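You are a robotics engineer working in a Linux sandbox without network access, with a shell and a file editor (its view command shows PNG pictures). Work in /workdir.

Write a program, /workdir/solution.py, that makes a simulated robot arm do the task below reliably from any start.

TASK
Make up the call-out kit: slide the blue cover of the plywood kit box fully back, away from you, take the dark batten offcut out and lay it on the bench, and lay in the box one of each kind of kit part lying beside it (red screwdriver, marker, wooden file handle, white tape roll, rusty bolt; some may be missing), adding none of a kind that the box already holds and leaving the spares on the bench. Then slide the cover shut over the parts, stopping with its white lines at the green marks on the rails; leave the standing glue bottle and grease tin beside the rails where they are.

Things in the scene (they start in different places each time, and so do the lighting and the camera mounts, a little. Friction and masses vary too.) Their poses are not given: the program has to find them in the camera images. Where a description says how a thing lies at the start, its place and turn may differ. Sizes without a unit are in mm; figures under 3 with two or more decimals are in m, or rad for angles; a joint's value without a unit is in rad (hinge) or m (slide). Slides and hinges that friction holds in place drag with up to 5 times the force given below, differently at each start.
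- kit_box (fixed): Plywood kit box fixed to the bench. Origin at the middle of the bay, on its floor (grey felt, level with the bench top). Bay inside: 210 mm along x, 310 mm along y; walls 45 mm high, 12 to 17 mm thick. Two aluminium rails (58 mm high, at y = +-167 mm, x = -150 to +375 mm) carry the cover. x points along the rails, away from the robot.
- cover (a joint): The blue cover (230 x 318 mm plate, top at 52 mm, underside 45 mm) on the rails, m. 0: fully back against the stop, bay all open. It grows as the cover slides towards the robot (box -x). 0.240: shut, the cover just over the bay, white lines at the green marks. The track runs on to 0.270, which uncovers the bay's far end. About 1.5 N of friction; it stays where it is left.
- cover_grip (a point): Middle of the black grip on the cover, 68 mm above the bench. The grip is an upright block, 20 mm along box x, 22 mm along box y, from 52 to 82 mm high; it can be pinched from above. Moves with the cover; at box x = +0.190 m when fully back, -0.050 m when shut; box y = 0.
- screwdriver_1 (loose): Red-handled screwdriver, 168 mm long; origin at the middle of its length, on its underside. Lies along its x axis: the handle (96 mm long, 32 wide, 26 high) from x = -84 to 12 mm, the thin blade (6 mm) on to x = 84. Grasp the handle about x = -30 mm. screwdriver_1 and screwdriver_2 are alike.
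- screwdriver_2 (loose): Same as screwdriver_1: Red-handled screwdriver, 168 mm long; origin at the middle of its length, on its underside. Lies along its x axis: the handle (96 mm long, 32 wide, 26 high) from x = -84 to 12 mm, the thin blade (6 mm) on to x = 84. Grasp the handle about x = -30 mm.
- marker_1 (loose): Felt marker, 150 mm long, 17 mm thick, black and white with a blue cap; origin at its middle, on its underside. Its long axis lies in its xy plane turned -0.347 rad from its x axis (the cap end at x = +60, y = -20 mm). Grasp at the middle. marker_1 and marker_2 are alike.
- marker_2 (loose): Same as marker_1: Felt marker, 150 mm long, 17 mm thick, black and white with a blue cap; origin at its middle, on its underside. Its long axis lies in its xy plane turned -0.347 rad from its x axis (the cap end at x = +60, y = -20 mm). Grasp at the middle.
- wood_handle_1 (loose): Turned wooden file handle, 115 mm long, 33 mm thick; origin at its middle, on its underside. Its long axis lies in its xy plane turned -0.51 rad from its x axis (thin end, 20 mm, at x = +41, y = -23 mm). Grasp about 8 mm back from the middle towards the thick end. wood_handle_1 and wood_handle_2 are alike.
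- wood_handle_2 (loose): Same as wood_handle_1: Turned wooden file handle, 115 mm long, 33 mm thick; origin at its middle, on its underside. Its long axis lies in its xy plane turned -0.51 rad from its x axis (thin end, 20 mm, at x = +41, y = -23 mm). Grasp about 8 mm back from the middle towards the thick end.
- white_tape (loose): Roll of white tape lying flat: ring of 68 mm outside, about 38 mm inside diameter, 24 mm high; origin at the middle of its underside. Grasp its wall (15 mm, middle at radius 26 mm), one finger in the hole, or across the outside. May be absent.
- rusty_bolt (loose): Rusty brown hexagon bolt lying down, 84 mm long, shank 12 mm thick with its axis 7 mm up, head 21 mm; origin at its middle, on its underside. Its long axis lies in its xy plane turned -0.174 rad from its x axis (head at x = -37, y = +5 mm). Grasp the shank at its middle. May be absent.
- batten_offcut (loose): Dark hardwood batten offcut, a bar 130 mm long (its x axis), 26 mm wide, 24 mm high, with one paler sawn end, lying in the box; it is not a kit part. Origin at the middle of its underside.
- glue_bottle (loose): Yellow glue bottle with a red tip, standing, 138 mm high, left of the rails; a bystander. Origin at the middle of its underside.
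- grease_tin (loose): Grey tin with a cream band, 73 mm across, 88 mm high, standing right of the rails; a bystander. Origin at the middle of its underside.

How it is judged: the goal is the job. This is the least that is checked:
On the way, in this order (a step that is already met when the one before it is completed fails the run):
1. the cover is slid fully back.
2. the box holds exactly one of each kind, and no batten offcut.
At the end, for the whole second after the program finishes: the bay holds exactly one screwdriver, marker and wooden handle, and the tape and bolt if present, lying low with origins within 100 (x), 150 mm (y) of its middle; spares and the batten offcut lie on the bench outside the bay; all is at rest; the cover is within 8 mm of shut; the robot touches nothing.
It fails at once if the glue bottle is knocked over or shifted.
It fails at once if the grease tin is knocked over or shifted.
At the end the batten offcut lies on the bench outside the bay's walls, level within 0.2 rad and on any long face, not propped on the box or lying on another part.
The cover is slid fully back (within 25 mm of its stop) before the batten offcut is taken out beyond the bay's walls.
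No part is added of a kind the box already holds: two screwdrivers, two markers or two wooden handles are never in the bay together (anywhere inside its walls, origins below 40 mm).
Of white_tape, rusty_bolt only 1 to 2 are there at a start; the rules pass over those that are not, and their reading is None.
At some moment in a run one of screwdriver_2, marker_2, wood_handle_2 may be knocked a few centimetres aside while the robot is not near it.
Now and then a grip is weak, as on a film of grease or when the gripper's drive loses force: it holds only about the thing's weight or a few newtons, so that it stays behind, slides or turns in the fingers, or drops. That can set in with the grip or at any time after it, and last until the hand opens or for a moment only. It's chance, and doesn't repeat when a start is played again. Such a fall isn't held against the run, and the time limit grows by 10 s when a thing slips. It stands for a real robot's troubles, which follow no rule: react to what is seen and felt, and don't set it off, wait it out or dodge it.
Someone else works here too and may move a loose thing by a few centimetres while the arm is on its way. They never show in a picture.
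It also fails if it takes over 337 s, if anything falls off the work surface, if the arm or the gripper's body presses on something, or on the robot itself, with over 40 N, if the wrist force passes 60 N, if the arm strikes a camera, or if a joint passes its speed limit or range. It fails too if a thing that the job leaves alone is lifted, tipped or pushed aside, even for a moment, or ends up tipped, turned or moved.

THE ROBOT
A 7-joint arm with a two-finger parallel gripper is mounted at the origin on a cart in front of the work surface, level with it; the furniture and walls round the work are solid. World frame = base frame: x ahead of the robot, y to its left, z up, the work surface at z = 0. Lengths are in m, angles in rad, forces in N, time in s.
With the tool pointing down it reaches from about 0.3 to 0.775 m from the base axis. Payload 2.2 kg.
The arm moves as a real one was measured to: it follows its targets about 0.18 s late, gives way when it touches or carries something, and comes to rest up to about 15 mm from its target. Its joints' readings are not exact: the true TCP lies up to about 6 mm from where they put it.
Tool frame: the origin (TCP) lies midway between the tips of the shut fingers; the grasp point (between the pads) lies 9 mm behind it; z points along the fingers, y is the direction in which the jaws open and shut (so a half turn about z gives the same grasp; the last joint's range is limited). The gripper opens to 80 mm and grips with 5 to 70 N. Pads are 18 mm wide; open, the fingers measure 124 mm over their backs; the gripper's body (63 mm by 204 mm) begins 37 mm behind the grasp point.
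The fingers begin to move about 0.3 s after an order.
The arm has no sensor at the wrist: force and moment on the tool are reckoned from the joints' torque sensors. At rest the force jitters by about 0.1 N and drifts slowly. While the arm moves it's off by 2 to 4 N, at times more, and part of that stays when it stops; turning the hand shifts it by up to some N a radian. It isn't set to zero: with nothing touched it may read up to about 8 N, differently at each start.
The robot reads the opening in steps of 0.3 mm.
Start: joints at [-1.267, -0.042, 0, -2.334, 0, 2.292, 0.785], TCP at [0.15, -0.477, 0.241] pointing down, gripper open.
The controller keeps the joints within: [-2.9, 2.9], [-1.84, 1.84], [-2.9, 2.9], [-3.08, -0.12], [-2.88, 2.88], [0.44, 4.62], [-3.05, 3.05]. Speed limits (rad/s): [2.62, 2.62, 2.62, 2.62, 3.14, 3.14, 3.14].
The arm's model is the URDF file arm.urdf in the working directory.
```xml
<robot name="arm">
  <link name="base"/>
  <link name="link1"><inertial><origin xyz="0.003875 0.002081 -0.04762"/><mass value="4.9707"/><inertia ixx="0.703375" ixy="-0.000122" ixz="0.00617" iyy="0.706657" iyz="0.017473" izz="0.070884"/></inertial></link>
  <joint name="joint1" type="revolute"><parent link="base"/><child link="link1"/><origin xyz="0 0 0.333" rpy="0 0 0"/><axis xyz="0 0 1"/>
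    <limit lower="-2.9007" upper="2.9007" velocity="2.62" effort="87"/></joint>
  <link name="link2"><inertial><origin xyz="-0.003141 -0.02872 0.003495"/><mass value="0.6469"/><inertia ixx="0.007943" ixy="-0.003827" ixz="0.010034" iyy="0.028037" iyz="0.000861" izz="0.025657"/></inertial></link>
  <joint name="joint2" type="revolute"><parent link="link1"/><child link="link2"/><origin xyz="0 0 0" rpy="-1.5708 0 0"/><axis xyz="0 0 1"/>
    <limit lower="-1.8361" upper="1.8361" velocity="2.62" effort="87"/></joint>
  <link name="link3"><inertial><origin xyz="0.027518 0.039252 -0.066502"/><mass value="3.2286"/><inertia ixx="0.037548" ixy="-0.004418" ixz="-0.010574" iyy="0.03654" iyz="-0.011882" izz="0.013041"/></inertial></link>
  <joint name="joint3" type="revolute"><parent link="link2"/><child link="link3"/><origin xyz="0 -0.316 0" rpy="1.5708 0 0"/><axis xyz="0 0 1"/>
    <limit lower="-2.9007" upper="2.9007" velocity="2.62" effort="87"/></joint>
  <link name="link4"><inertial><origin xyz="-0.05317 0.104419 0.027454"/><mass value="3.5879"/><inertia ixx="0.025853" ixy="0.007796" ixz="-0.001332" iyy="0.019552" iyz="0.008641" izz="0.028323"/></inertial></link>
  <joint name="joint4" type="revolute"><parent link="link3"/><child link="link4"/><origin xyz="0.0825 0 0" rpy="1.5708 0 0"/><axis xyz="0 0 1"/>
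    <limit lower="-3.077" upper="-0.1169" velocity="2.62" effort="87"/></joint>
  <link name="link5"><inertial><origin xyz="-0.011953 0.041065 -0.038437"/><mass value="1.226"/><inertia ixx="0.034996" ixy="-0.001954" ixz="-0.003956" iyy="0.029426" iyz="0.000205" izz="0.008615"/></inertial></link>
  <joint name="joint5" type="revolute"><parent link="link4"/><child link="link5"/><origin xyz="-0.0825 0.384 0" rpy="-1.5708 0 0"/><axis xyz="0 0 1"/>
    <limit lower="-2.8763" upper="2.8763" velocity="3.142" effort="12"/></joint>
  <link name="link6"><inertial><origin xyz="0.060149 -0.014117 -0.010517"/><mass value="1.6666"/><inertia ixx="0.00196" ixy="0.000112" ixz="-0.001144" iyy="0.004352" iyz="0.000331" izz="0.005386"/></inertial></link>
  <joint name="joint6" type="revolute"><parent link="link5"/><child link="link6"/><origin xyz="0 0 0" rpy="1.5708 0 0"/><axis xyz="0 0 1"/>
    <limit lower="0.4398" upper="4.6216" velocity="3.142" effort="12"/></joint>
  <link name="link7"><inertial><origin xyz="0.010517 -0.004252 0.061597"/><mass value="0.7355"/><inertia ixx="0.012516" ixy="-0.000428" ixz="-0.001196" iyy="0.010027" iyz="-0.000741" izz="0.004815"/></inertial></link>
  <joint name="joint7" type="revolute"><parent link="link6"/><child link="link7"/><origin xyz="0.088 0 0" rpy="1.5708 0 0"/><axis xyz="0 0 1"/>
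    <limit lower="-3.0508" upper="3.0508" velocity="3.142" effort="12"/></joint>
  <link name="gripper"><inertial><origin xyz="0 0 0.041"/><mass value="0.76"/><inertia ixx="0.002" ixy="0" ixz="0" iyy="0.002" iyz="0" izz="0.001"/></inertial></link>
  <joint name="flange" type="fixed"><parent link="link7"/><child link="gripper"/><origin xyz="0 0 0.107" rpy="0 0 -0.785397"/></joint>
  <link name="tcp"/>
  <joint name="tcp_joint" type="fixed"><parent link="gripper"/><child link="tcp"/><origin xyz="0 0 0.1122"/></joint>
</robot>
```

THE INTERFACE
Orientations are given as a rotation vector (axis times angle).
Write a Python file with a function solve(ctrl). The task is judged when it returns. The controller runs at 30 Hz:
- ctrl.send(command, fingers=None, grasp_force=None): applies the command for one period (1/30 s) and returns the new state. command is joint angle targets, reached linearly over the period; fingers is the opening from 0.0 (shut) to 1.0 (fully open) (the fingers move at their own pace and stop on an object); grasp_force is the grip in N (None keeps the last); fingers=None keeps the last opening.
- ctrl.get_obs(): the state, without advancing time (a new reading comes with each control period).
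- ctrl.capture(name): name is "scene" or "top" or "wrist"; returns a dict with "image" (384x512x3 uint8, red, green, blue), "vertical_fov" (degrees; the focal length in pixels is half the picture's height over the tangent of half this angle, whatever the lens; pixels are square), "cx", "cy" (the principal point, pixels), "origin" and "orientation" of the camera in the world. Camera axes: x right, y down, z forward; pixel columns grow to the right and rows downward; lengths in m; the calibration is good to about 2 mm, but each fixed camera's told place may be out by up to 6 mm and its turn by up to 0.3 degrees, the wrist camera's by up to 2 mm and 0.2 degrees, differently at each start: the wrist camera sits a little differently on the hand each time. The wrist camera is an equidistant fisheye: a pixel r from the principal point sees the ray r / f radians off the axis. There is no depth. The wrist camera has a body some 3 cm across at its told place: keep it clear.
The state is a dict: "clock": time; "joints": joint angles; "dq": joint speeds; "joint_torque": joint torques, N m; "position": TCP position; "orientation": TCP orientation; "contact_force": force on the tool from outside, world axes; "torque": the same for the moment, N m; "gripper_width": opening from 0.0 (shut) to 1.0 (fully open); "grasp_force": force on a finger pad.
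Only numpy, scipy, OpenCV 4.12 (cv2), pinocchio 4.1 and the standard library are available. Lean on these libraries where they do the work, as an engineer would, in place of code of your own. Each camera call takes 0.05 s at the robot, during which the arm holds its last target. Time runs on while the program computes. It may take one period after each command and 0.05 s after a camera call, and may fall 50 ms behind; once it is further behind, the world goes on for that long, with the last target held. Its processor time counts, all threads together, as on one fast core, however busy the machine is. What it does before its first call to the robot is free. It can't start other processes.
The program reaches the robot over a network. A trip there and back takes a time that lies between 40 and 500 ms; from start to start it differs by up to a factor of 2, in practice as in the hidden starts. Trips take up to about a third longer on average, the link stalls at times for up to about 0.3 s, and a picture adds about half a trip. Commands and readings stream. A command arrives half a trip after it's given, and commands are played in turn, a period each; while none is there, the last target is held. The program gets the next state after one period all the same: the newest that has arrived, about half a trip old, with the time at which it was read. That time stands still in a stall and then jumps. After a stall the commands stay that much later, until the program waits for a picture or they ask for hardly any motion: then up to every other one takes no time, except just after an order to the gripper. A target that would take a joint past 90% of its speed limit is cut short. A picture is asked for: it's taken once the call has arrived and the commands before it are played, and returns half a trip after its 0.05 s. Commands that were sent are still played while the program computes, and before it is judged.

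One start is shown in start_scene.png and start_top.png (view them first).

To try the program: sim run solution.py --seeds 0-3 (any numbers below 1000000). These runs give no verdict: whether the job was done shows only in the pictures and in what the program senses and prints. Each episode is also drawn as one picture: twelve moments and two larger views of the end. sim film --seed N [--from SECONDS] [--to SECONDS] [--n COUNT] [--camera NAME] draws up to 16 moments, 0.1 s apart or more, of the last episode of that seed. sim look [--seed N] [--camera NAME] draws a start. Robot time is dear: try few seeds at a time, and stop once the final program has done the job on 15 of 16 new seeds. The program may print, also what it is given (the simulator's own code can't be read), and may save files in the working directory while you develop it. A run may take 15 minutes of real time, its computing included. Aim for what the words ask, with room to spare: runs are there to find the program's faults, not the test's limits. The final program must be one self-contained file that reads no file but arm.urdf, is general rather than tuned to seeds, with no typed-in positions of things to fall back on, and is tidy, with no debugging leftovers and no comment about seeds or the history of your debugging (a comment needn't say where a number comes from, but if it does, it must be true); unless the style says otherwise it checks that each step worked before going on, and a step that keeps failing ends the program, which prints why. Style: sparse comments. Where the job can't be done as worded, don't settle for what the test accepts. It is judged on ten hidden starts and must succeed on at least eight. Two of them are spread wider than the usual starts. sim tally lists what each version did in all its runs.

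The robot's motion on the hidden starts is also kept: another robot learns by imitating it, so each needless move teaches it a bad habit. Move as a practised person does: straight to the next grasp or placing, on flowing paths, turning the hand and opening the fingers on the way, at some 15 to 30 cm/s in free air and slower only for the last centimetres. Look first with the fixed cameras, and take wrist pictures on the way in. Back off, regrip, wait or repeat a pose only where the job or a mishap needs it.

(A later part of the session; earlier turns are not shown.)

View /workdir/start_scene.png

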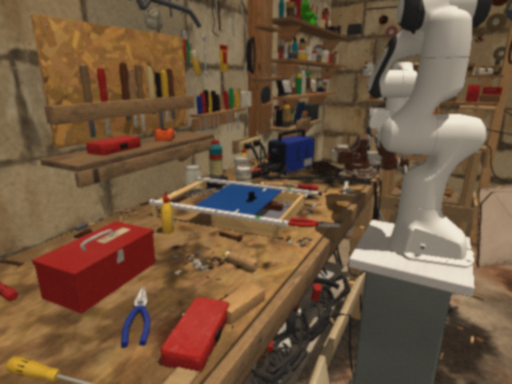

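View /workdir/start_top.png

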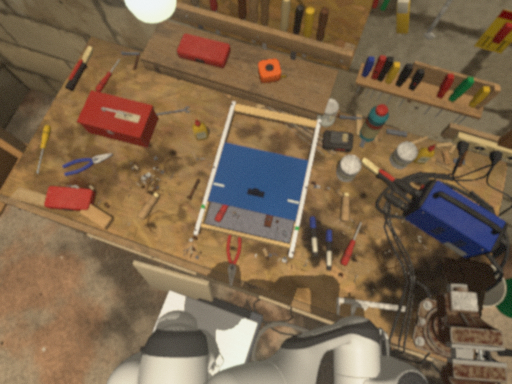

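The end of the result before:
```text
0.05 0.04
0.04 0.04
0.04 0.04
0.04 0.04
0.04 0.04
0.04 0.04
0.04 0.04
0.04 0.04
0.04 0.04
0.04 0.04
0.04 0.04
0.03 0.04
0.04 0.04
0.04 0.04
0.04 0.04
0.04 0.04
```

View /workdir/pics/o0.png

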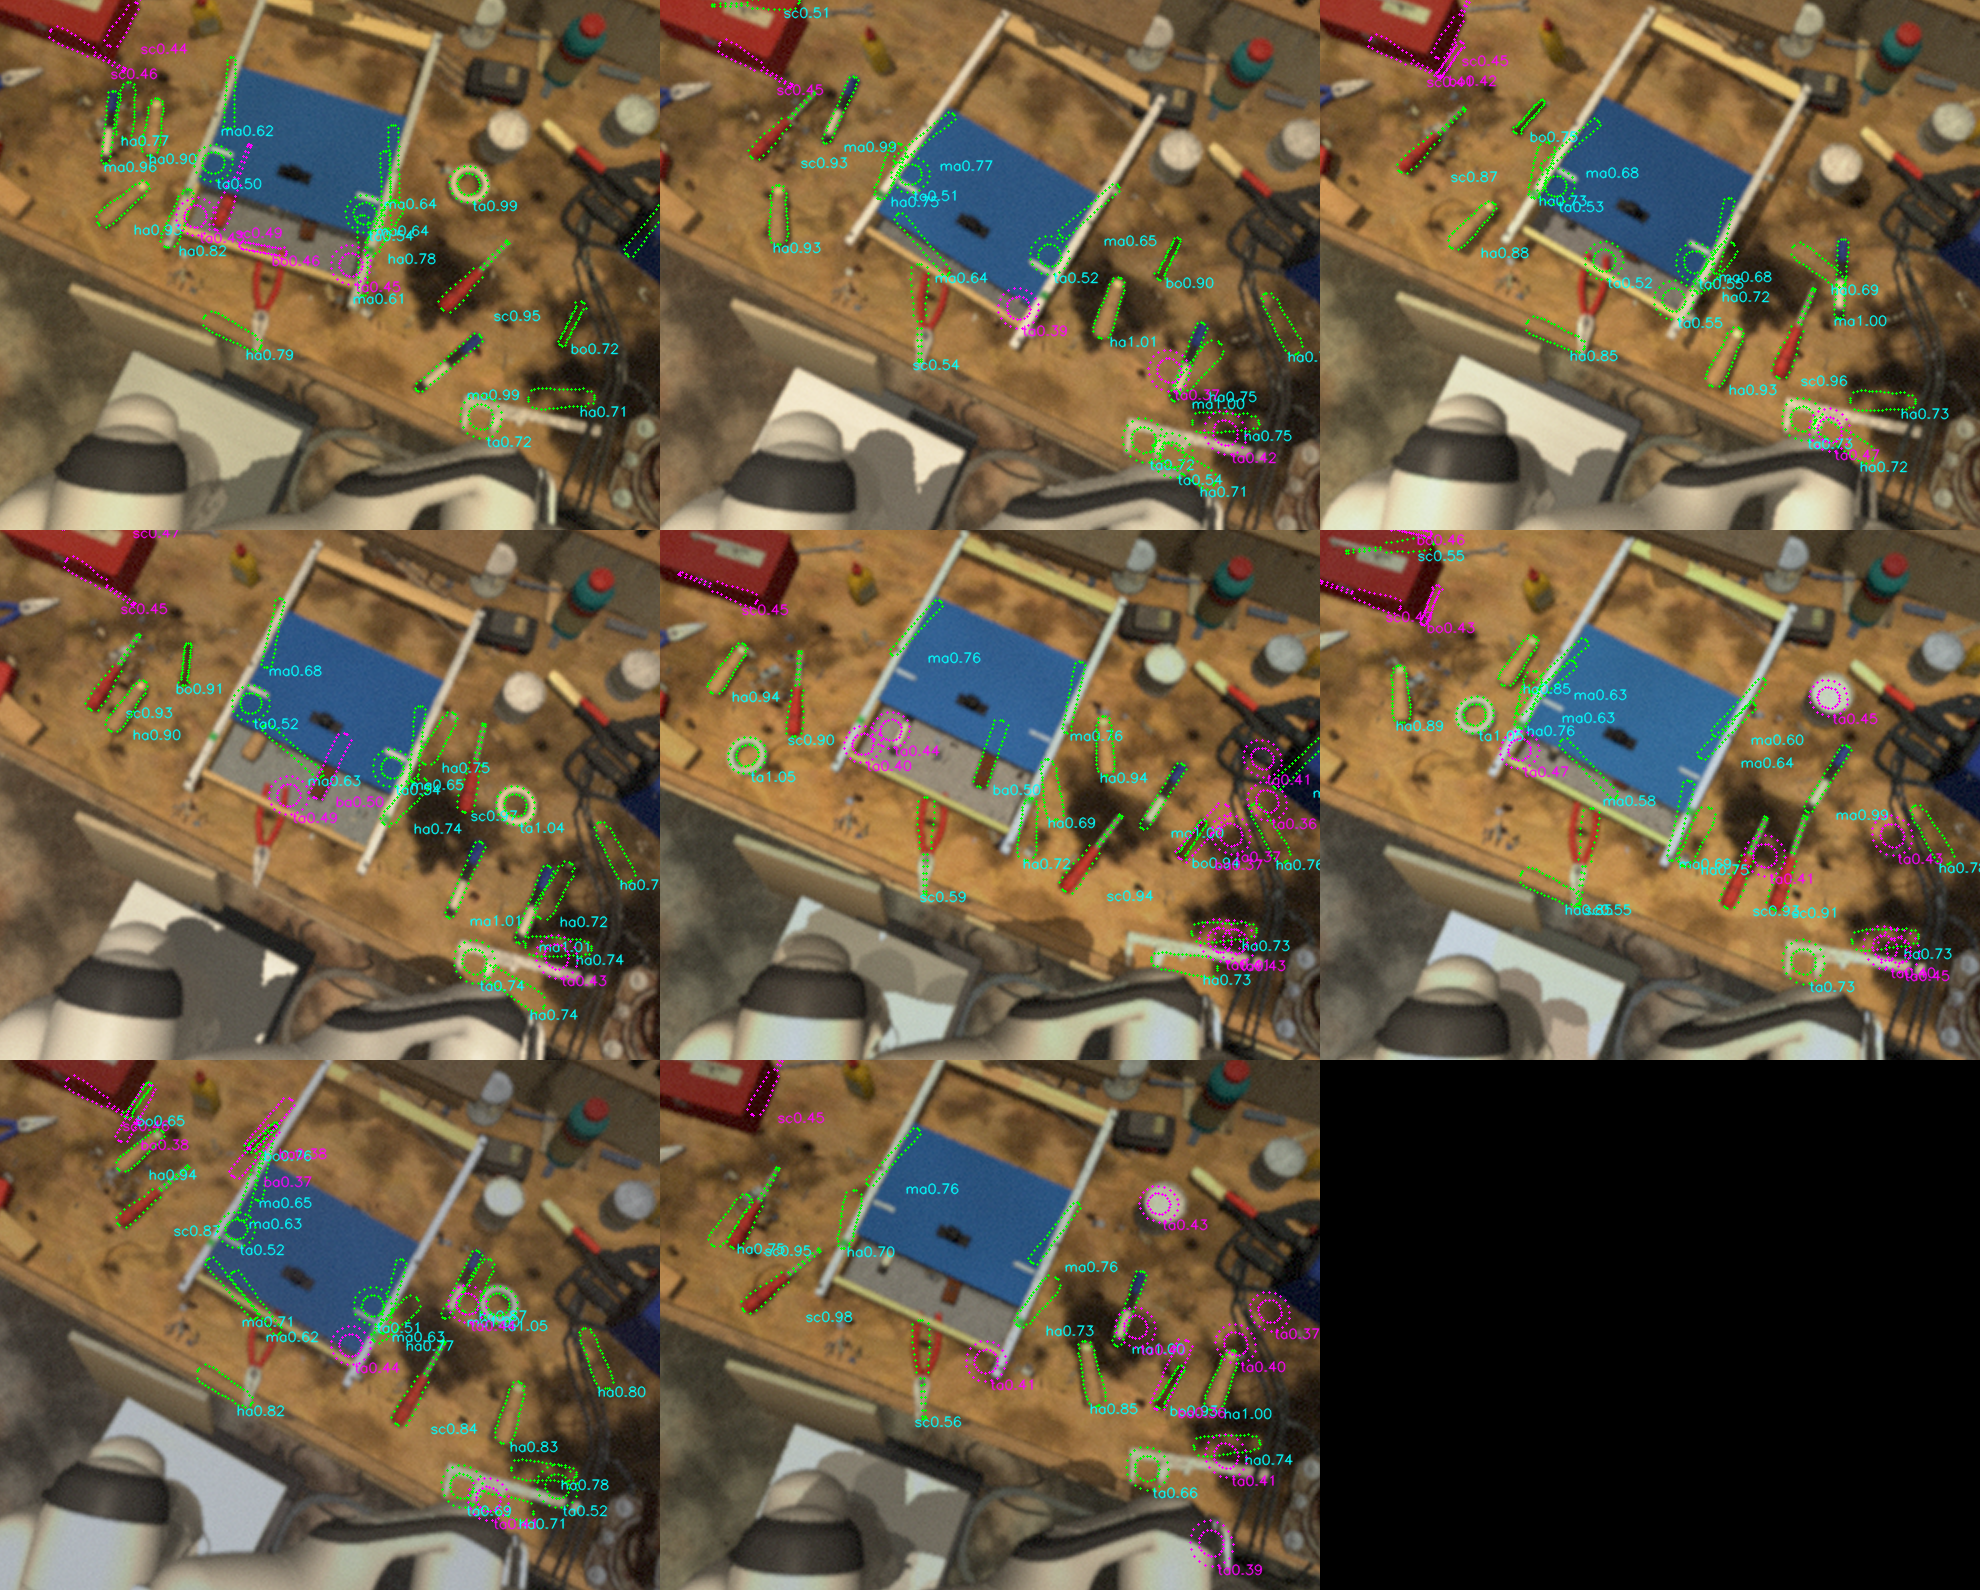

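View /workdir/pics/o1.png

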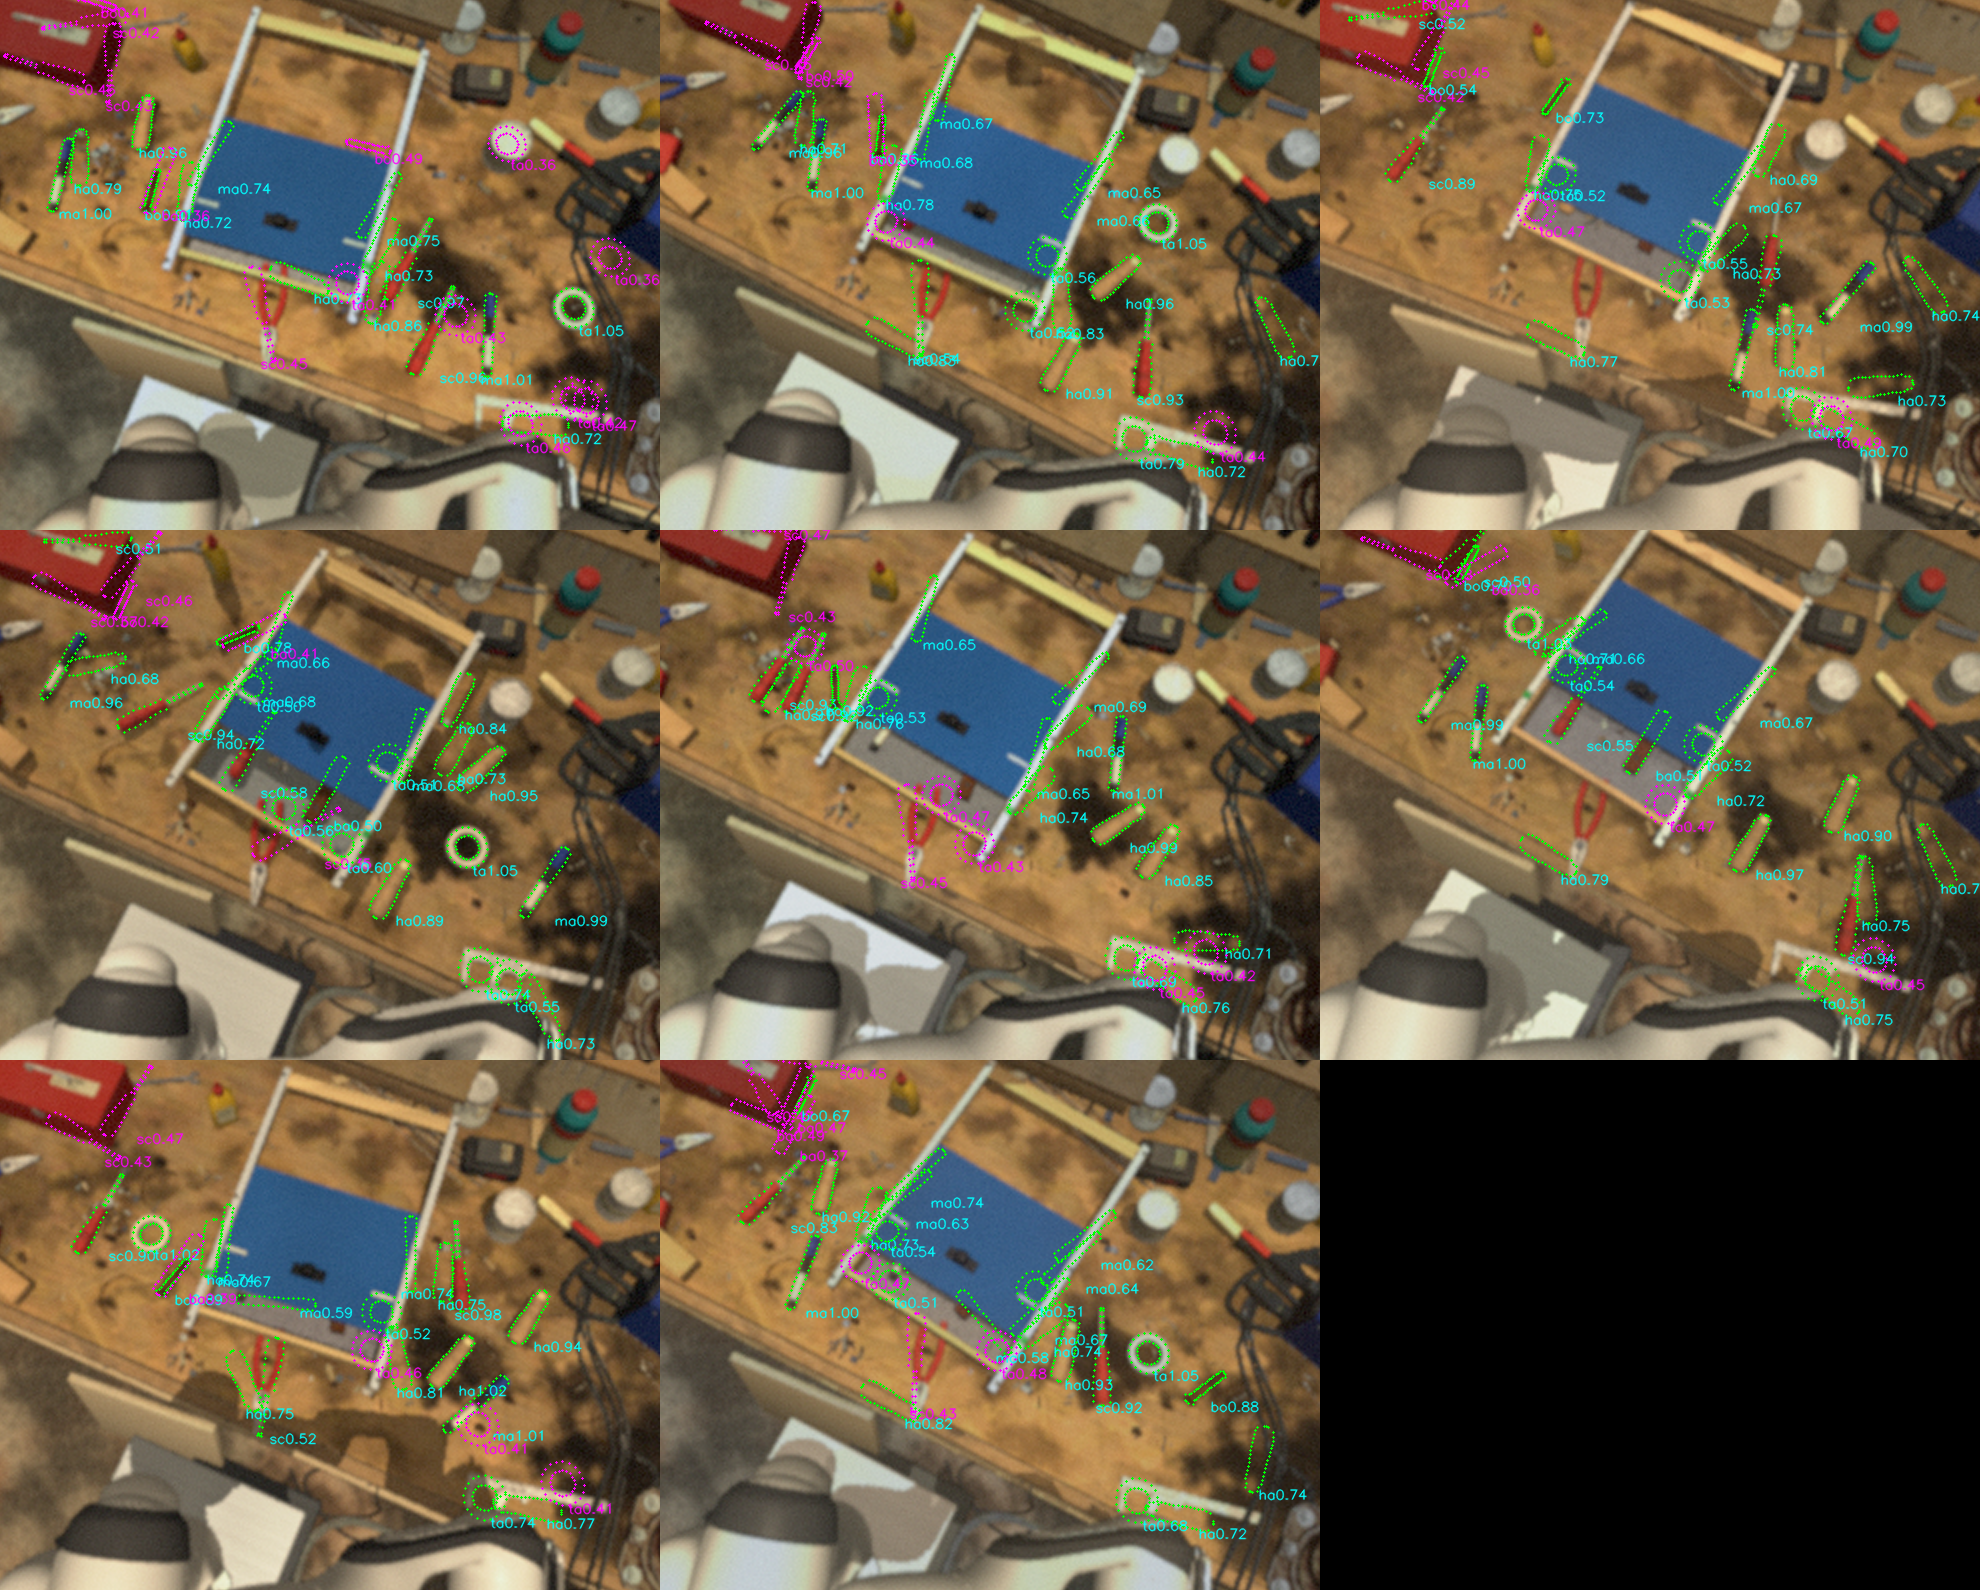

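```bash
cd /workdir; python3 - <<'E'
s=open('dev/p_parts.py').read()
s=s.replace('''        ("brass", grid([47, 50], [-4, 0, 4]), grid([34, 30], [-4, 0, 4]), 0.2),
''','''        ("golden", grid([46, 50], [-4, 0, 4]), None, 0),
        ("brass", grid([47, 50], [-4, 0, 4]), grid([34, 30], [-4, 0, 4]), 0.2),
''')
s=s.replace('''"pale": 0.4''','''"golden": ramp(yellow, 0.14, 0.26), "warm": warm,
                "pale": 0.4''')
s=s.replace('''        ("rust", axis(-38, -35, 35, 38)''','''        ("warm", k.sides(-37, 37, -4, 10), k.sides(-37, 37, 7, 10), 0.06),
        ("rust", axis(-38, -35, 35, 38)''')
s=s.replace('''        outline = (self.maps["along"][at] * np.cos(double) + self.maps["across"][at] * np.sin(double)).mean(-1)
        score = np.maximum(outline + 0.1, 0.02) ** 2
''','''        outline = self.maps["along"][at] * np.cos(double) + self.maps["across"][at] * np.sin(double)
        left, right = kind.outline[:, 1] >= 0, kind.outline[:, 1] <= 0
        score = np.prod([np.maximum(outline[..., side].mean(-1) + 0.1, 0.02) for side in (left, right)], axis=0)
''')
s=s.replace('''        if kind is BOLT:
            cells, angles = np.r_[cells[:4], cells[:4]], np.r_[angles[:4], angles[:4] + np.pi]
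''','''        if kind in (BOLT, SCREWDRIVER):
            cells, angles = np.r_[cells[:5], cells[:5]], np.r_[angles[:5], angles[:5] + np.pi]
''')
s=s.replace('("red", -45), lambda','("red", -36), lambda').replace("return score ** (1 / (len(kind.clues) + 2))","return (score / 1.1 ** 2 / 1.05 ** len(kind.clues)) ** (1 / 4)")
open('dev/p_parts.py','w').write(s)
E
cat dev/p_arm.py dev/p_view.py dev/p_parts.py > dev/base.py; export OMP_NUM_THREADS=1; python3 dev/v10.py wr
```

View /workdir/pics/o0.png

View /workdir/pics/o1.png

View /workdir/pics/o2.png

```text
0.02 0.04
0.02 0.03
0.02 0.03
0.02 0.03
0.02 0.05
0.02 0.03
0.02 0.03
0.02 0.04
0.03 0.05
0.02 0.06
0.02 0.04
0.02 0.03
```

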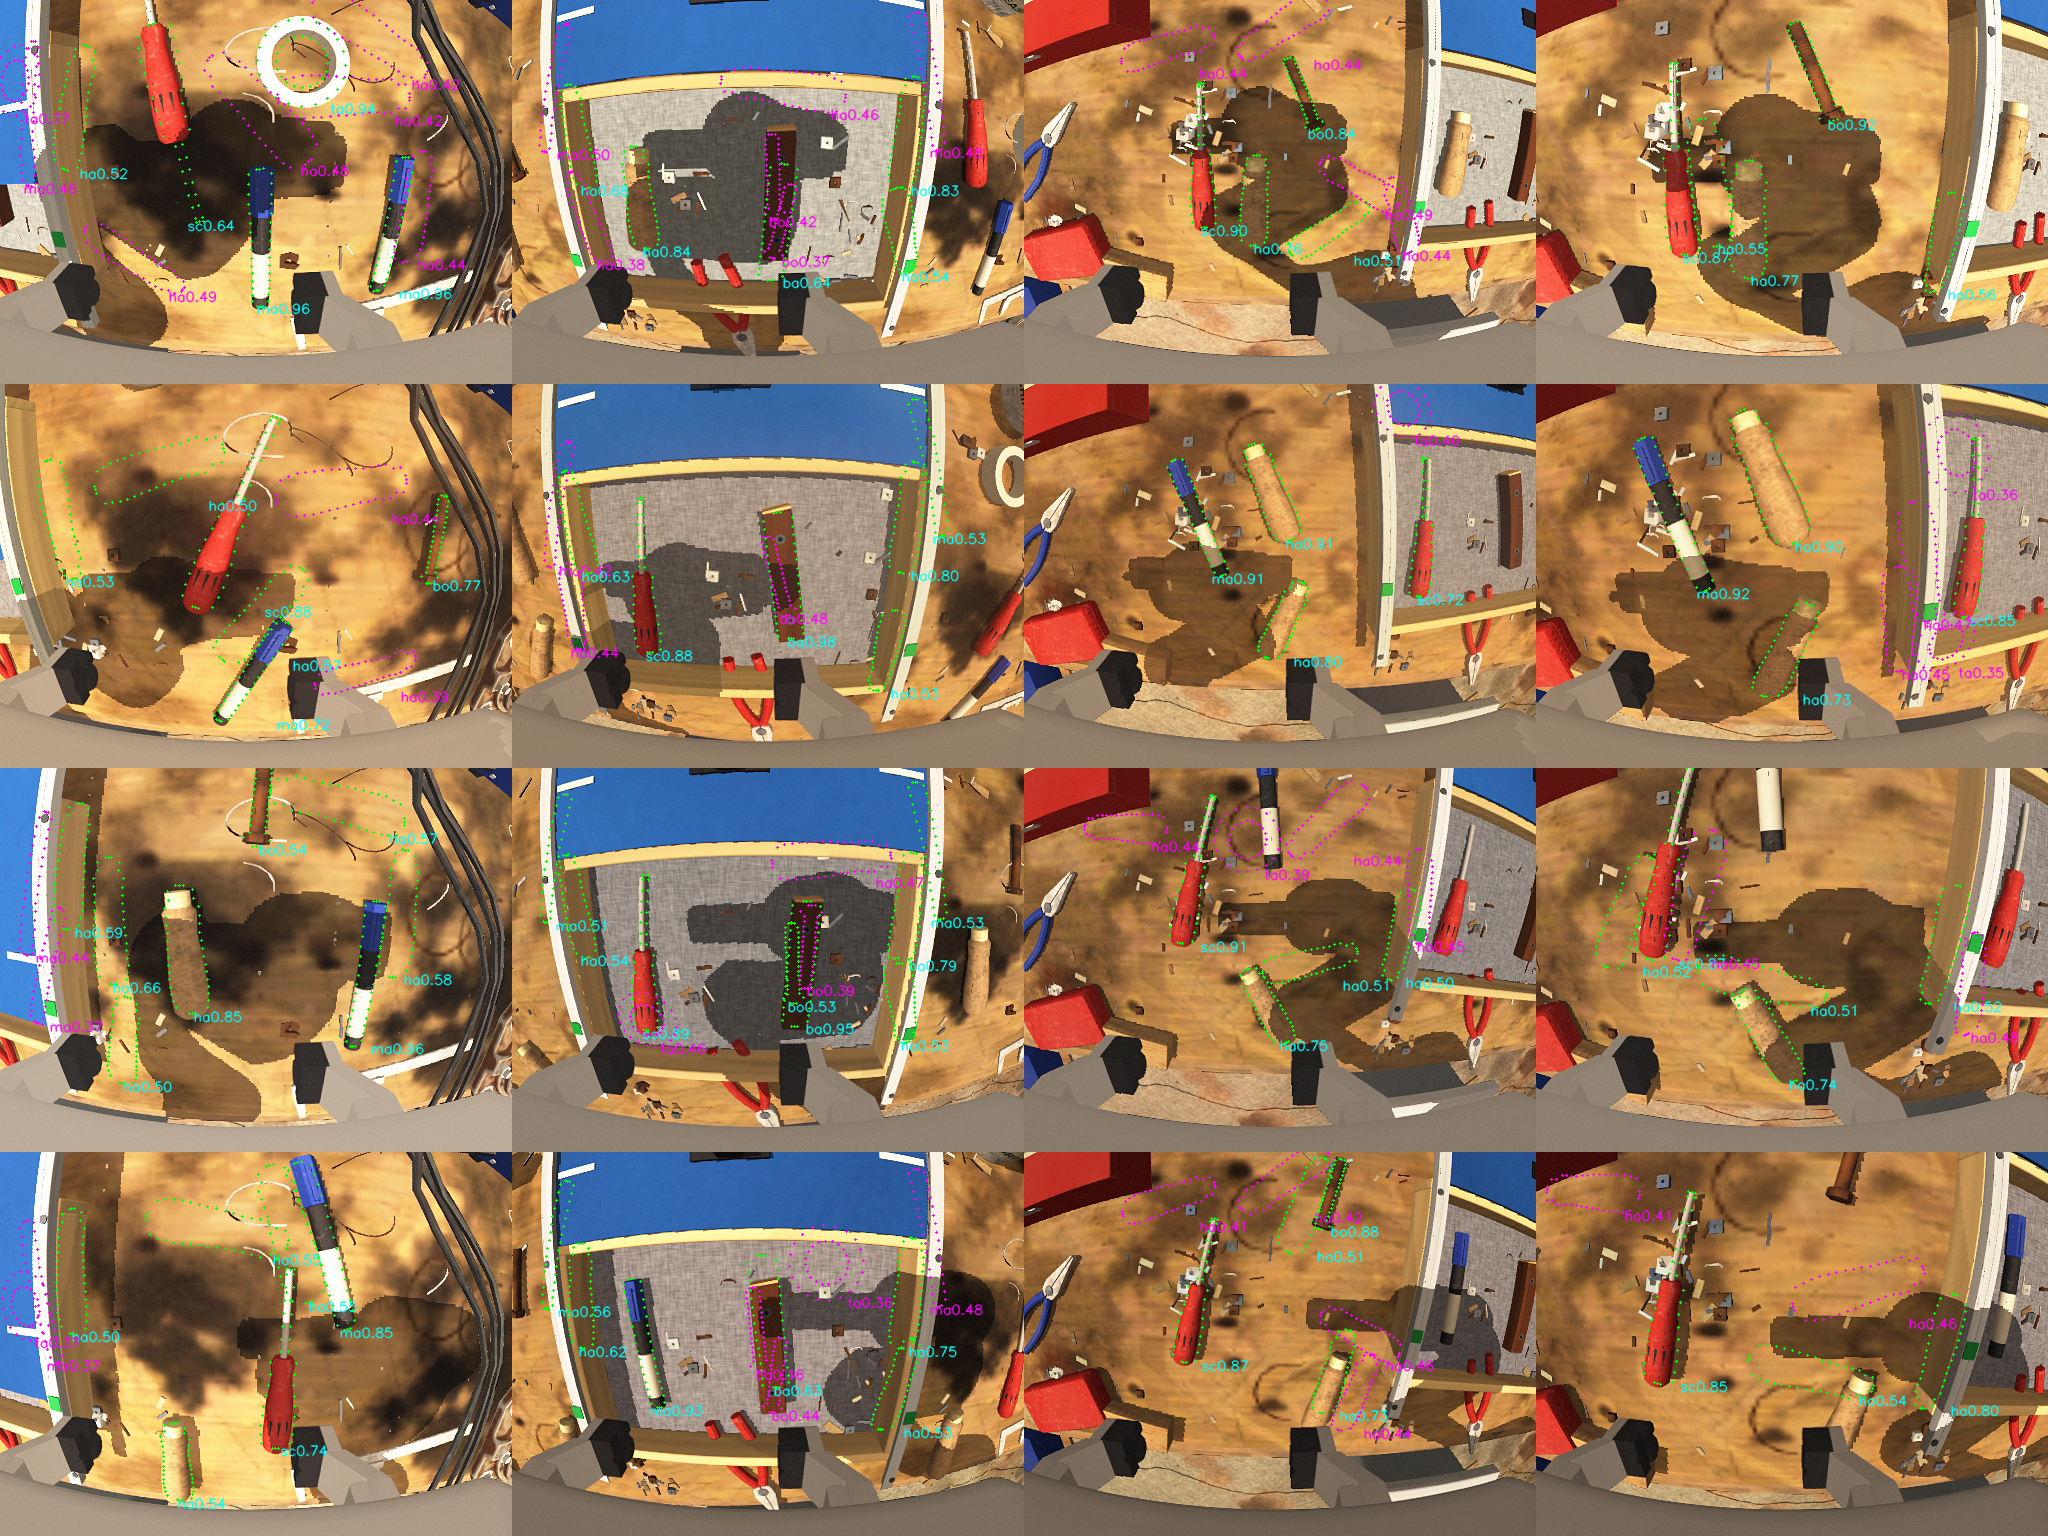

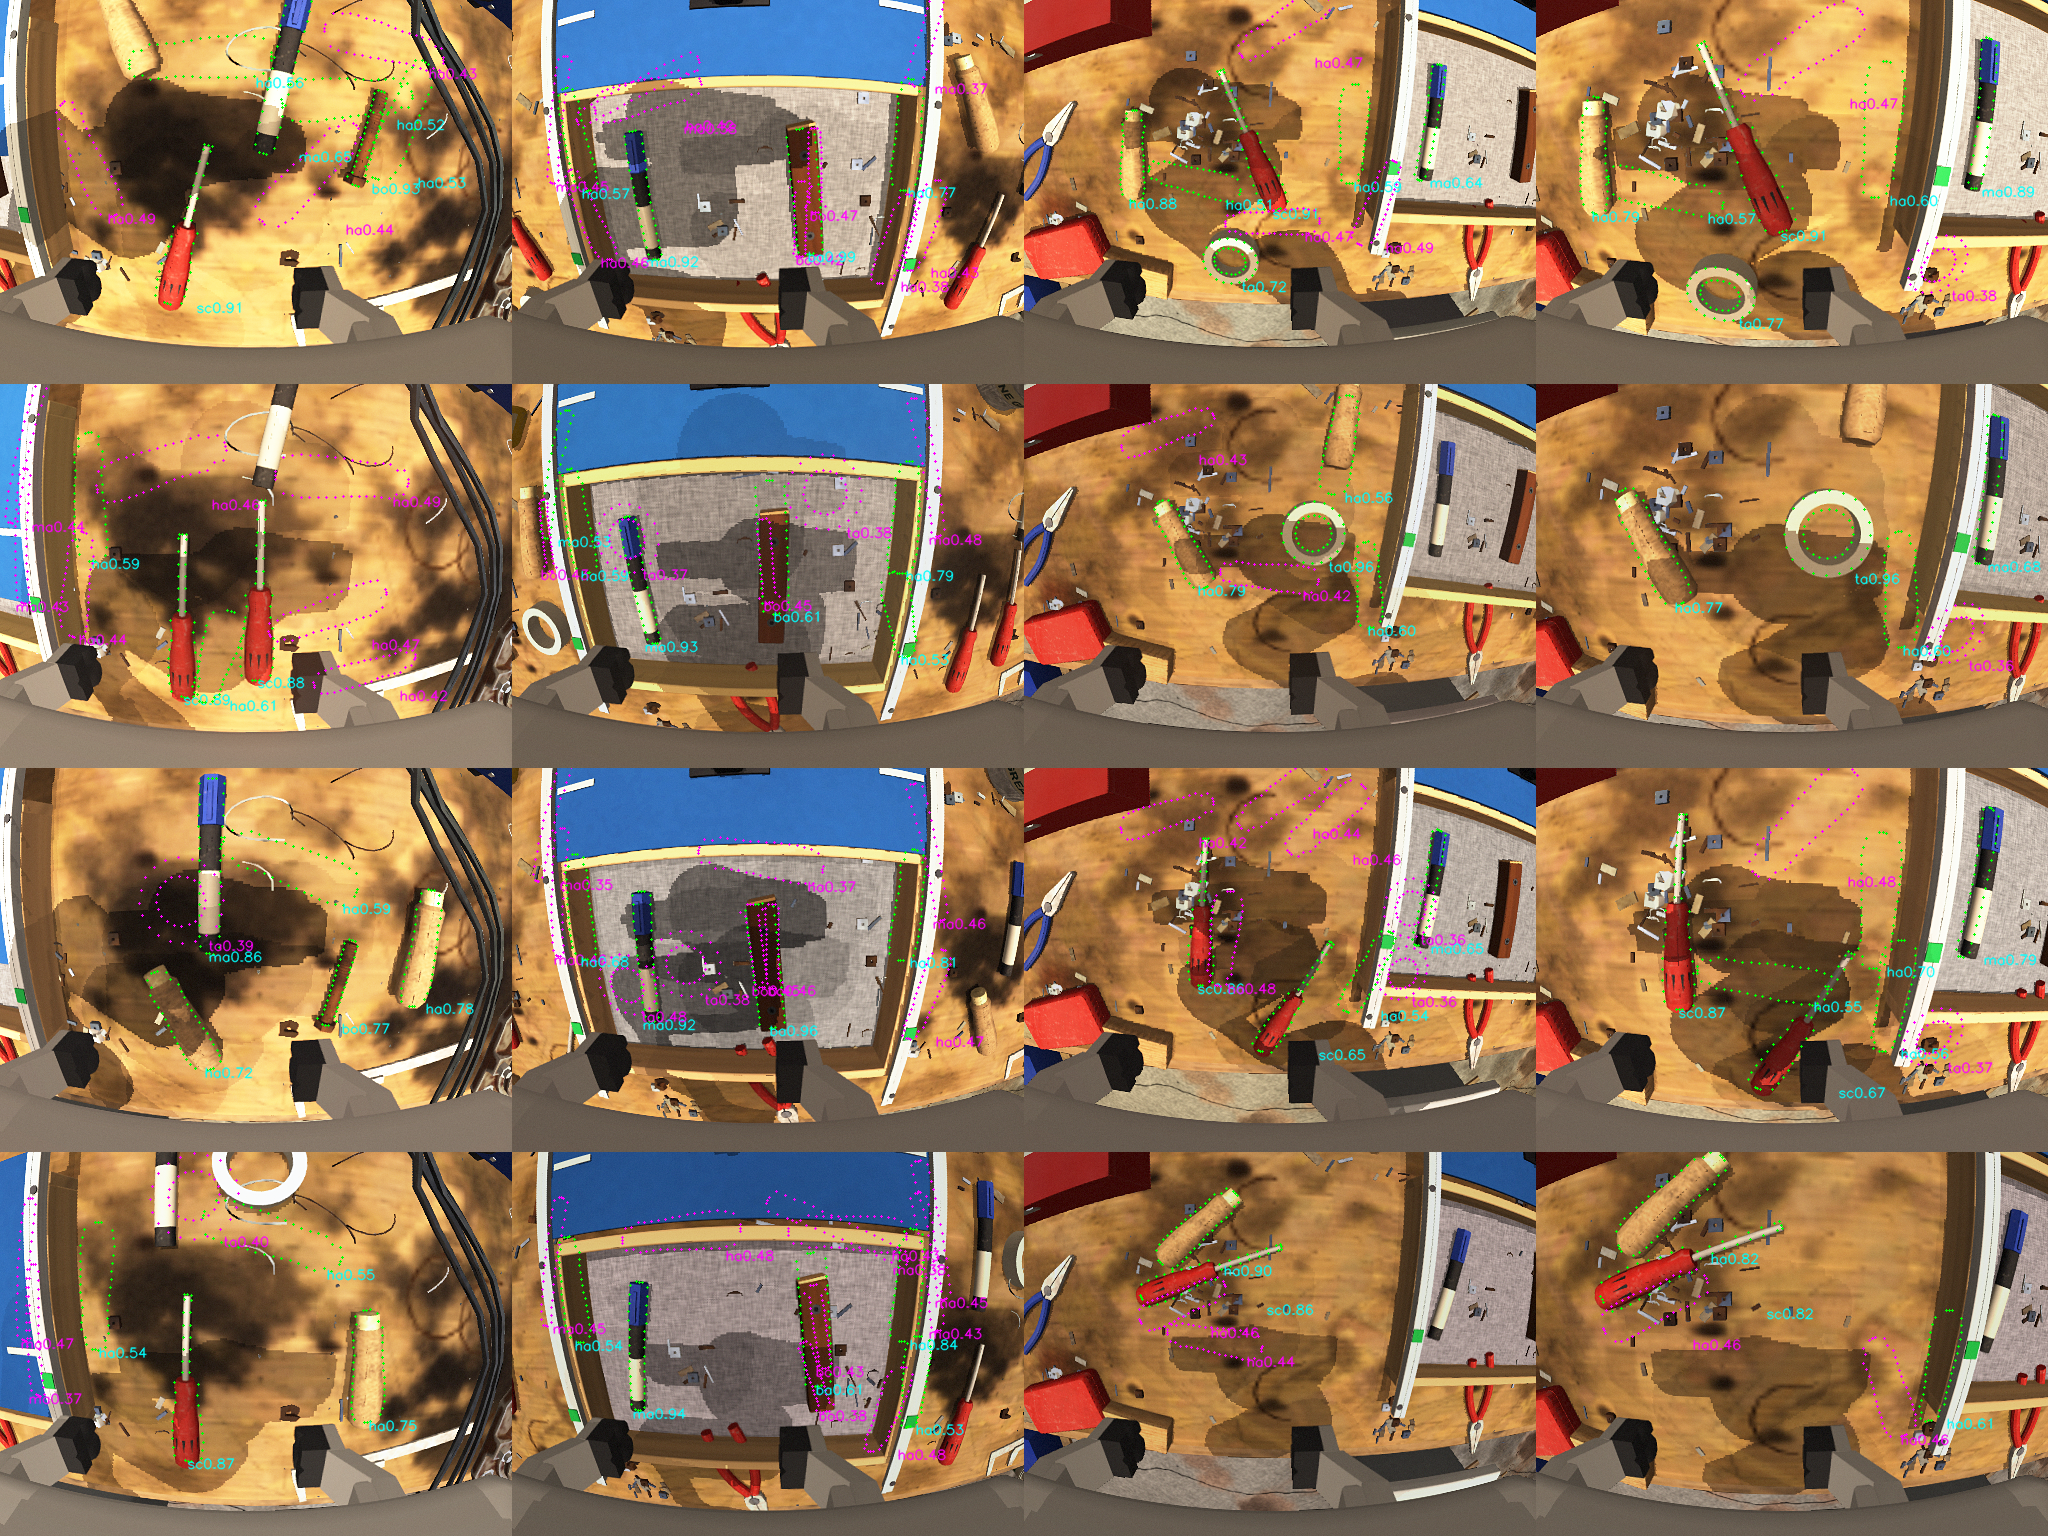

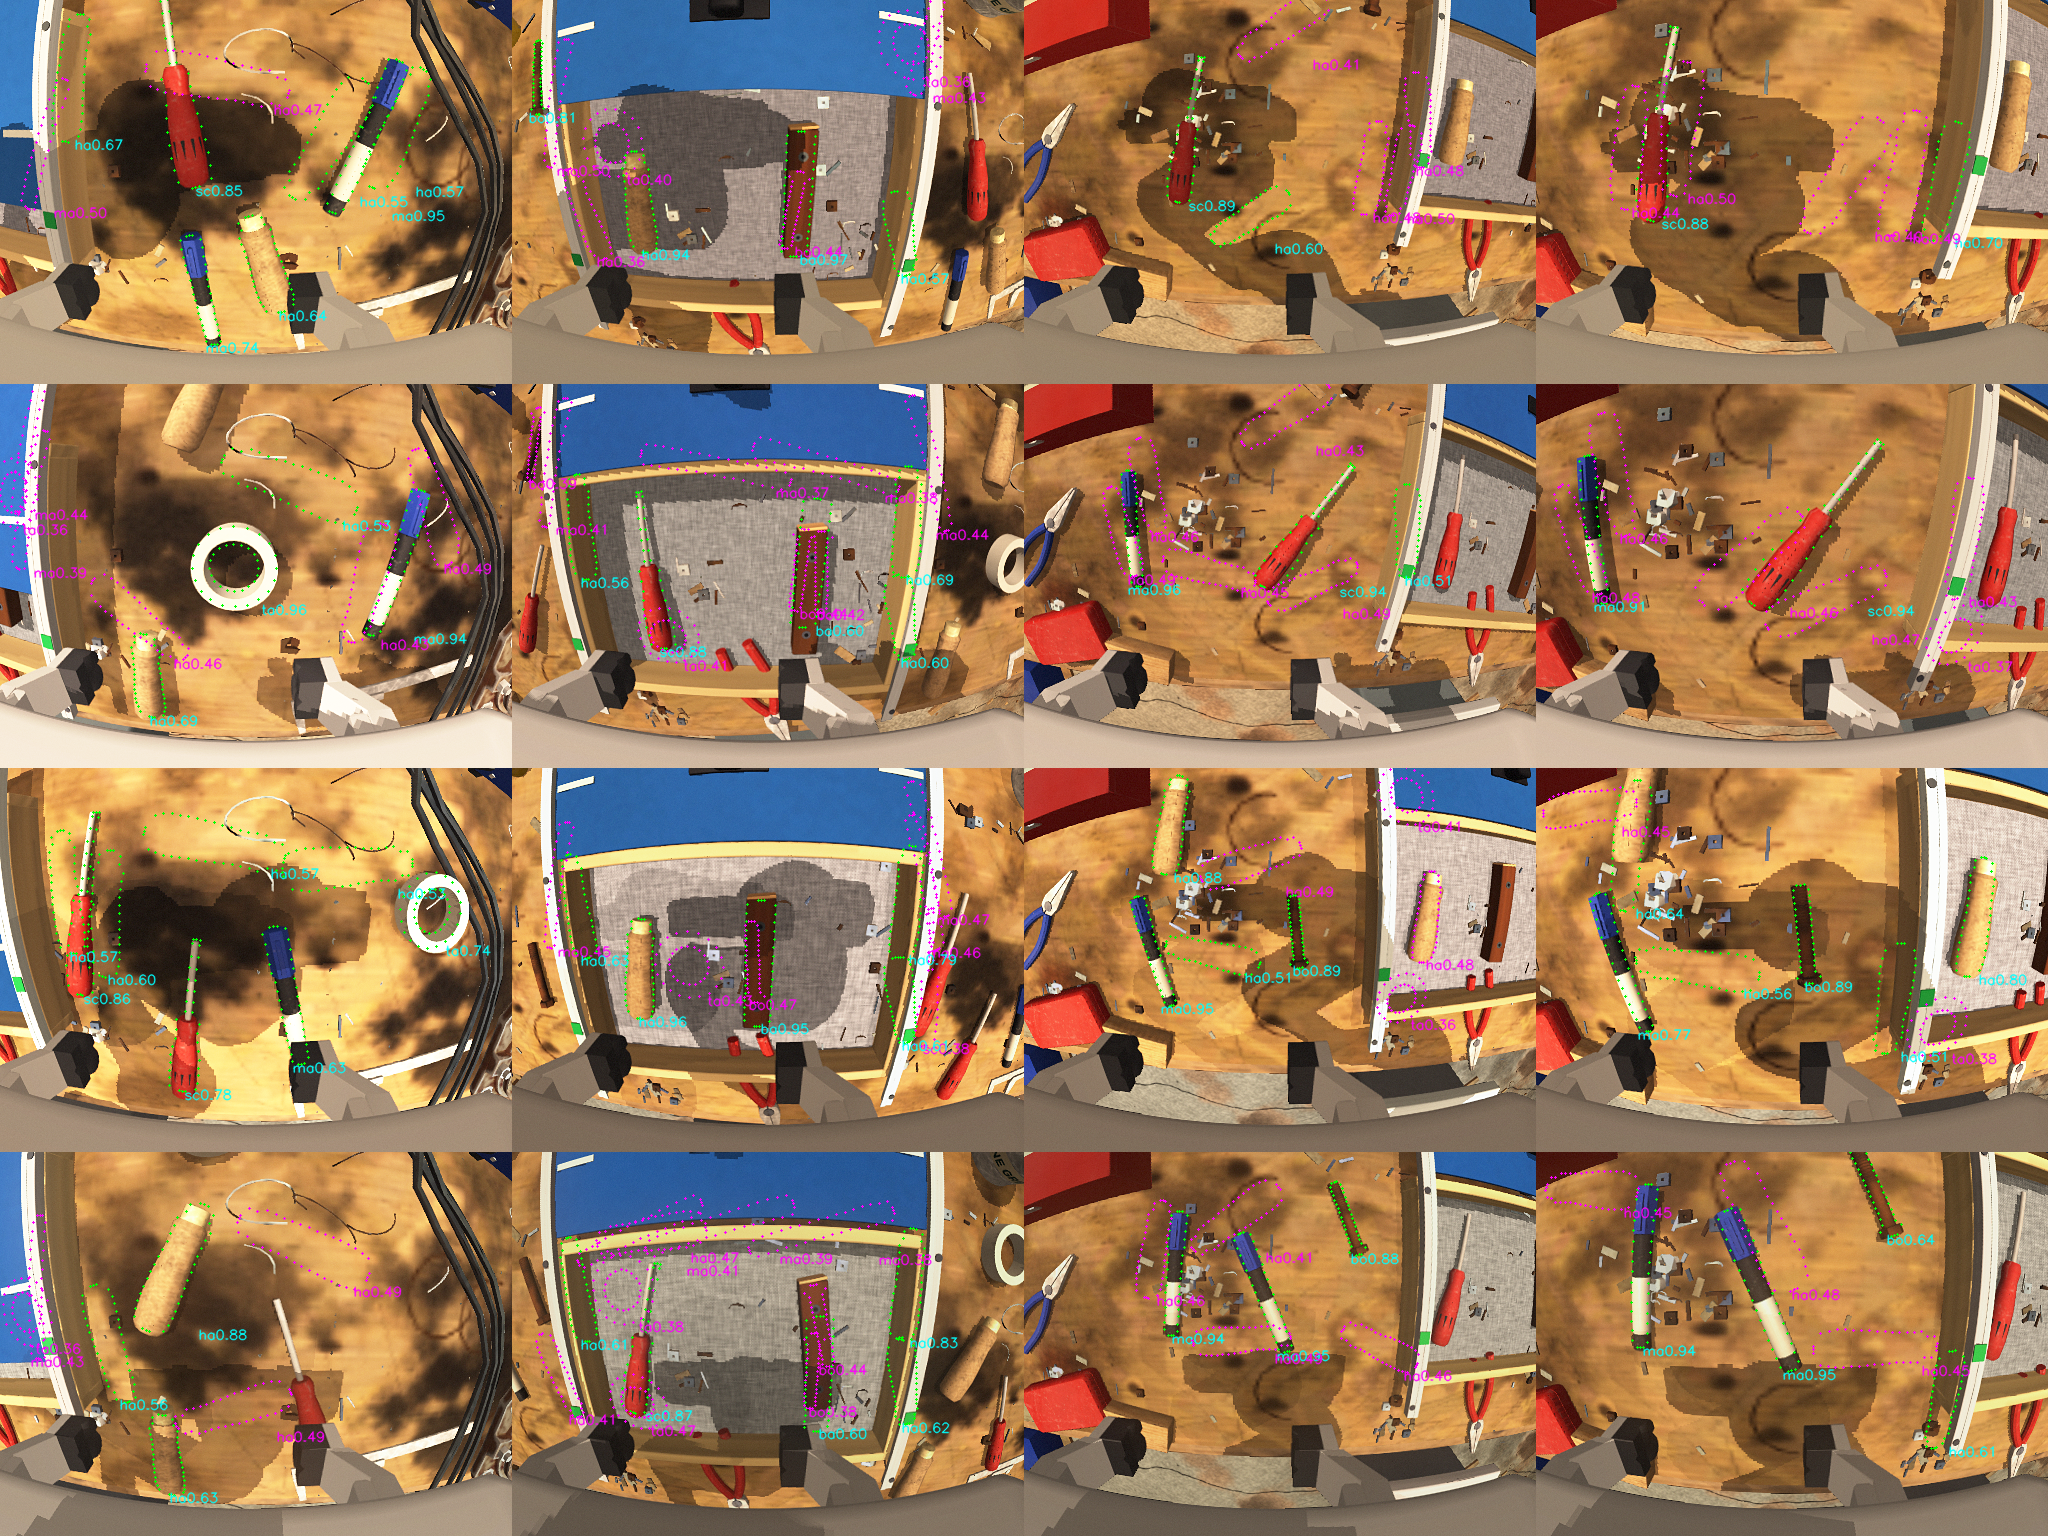

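```bash
cd /workdir; cat > dev/cap.py <<'E'
import pickle, time
def solve(ctrl):
    d={'top':ctrl.capture('top')}
    pickle.dump(d,open('data/cap_%d.pkl'%(time.time()*1000),'wb'))
E
sim run dev/cap.py --seeds 16-63 | tail -1; cat > dev/v11.py <<'E'
from lib import *
for f in sorted(glob.glob('data/g_*'))[:3]:
    log,pics=pickle.load(open(f,'rb')); print('trip',pics[1][2]['clock']-pics[0][2]['clock'],pics[2][2]['clock']-pics[1][2]['clock'])
    for i in range(1,len(log)):
        if log[i][2]!=log[i-1][2]:
            print(log[i][2],[(round(l[3]['gripper_width']*80),round(l[3]['grasp_force'])) for l in log[i+12:i+42:2]])
E
python3 dev/v11.py
```

```text
48 run
trip 0.5333 0.5667
0.625 [(80, 0), (80, 0), (80, 0), (78, 0), (73, 0), (68, 0), (60, 0), (54, 0), (51, 0), (50, 0), (50, 0), (50, 0), (50, 0), (50, 0), (50, 0)]
0.0 [(50, 0), (50, 0), (50, 0), (50, 0), (50, 0), (46, 0), (39, 0), (32, 0), (25, 2), (22, 30), (22, 30), (22, 30), (22, 30), (22, 30), (22, 30)]
0.75 [(22, 30), (22, 30), (22, 30), (24, 0), (27, 0), (31, 0), (41, 0), (48, 0), (55, 0), (57, 0), (59, 0), (60, 0), (60, 0), (60, 0), (60, 0)]
trip 0.3833 0.5167
0.625 [(80, 0), (80, 0), (80, 0), (78, 0), (72, 0), (67, 0), (65, 0), (59, 0), (53, 0), (50, 0), (50, 0), (50, 0), (50, 0), (50, 0), (50, 0)]
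0.0 [(50, 0), (50, 0), (50, 0), (50, 0), (46, 0), (39, 0), (33, 0), (27, 6), (22, 30), (22, 30), (22, 30), (22, 30), (22, 30), (22, 30), (22, 30)]
0.75 [(22, 30), (22, 30), (22, 30), (23, 0), (29, 0), (34, 0), (40, 0), (48, 0), (55, 0), (59, 0), (60, 0), (60, 0), (60, 0), (60, 0), (60, 0)]
trip 0.5167 0.5999999999999999
0.625 [(80, 0), (80, 0), (80, 0), (80, 0), (80, 0), (76, 0), (71, 0), (65, 0), (61, 0), (59, 0), (53, 0), (50, 0), (50, 0), (50, 0), (50, 0)]
0.0 [(50, 0), (50, 0), (50, 0), (50, 0), (49, 0), (44, 0), (40, 0), (34, 0), (26, 0), (22, 30), (22, 30), (22, 30), (22, 30), (22, 30), (22, 30)]
0.75 [(22, 30), (22, 30), (22, 30), (23, 0), (26, 0), (32, 0), (41, 0), (47, 0), (53, 0), (59, 0), (59, 0), (60, 0), (60, 0), (60, 0), (60, 0)]
```

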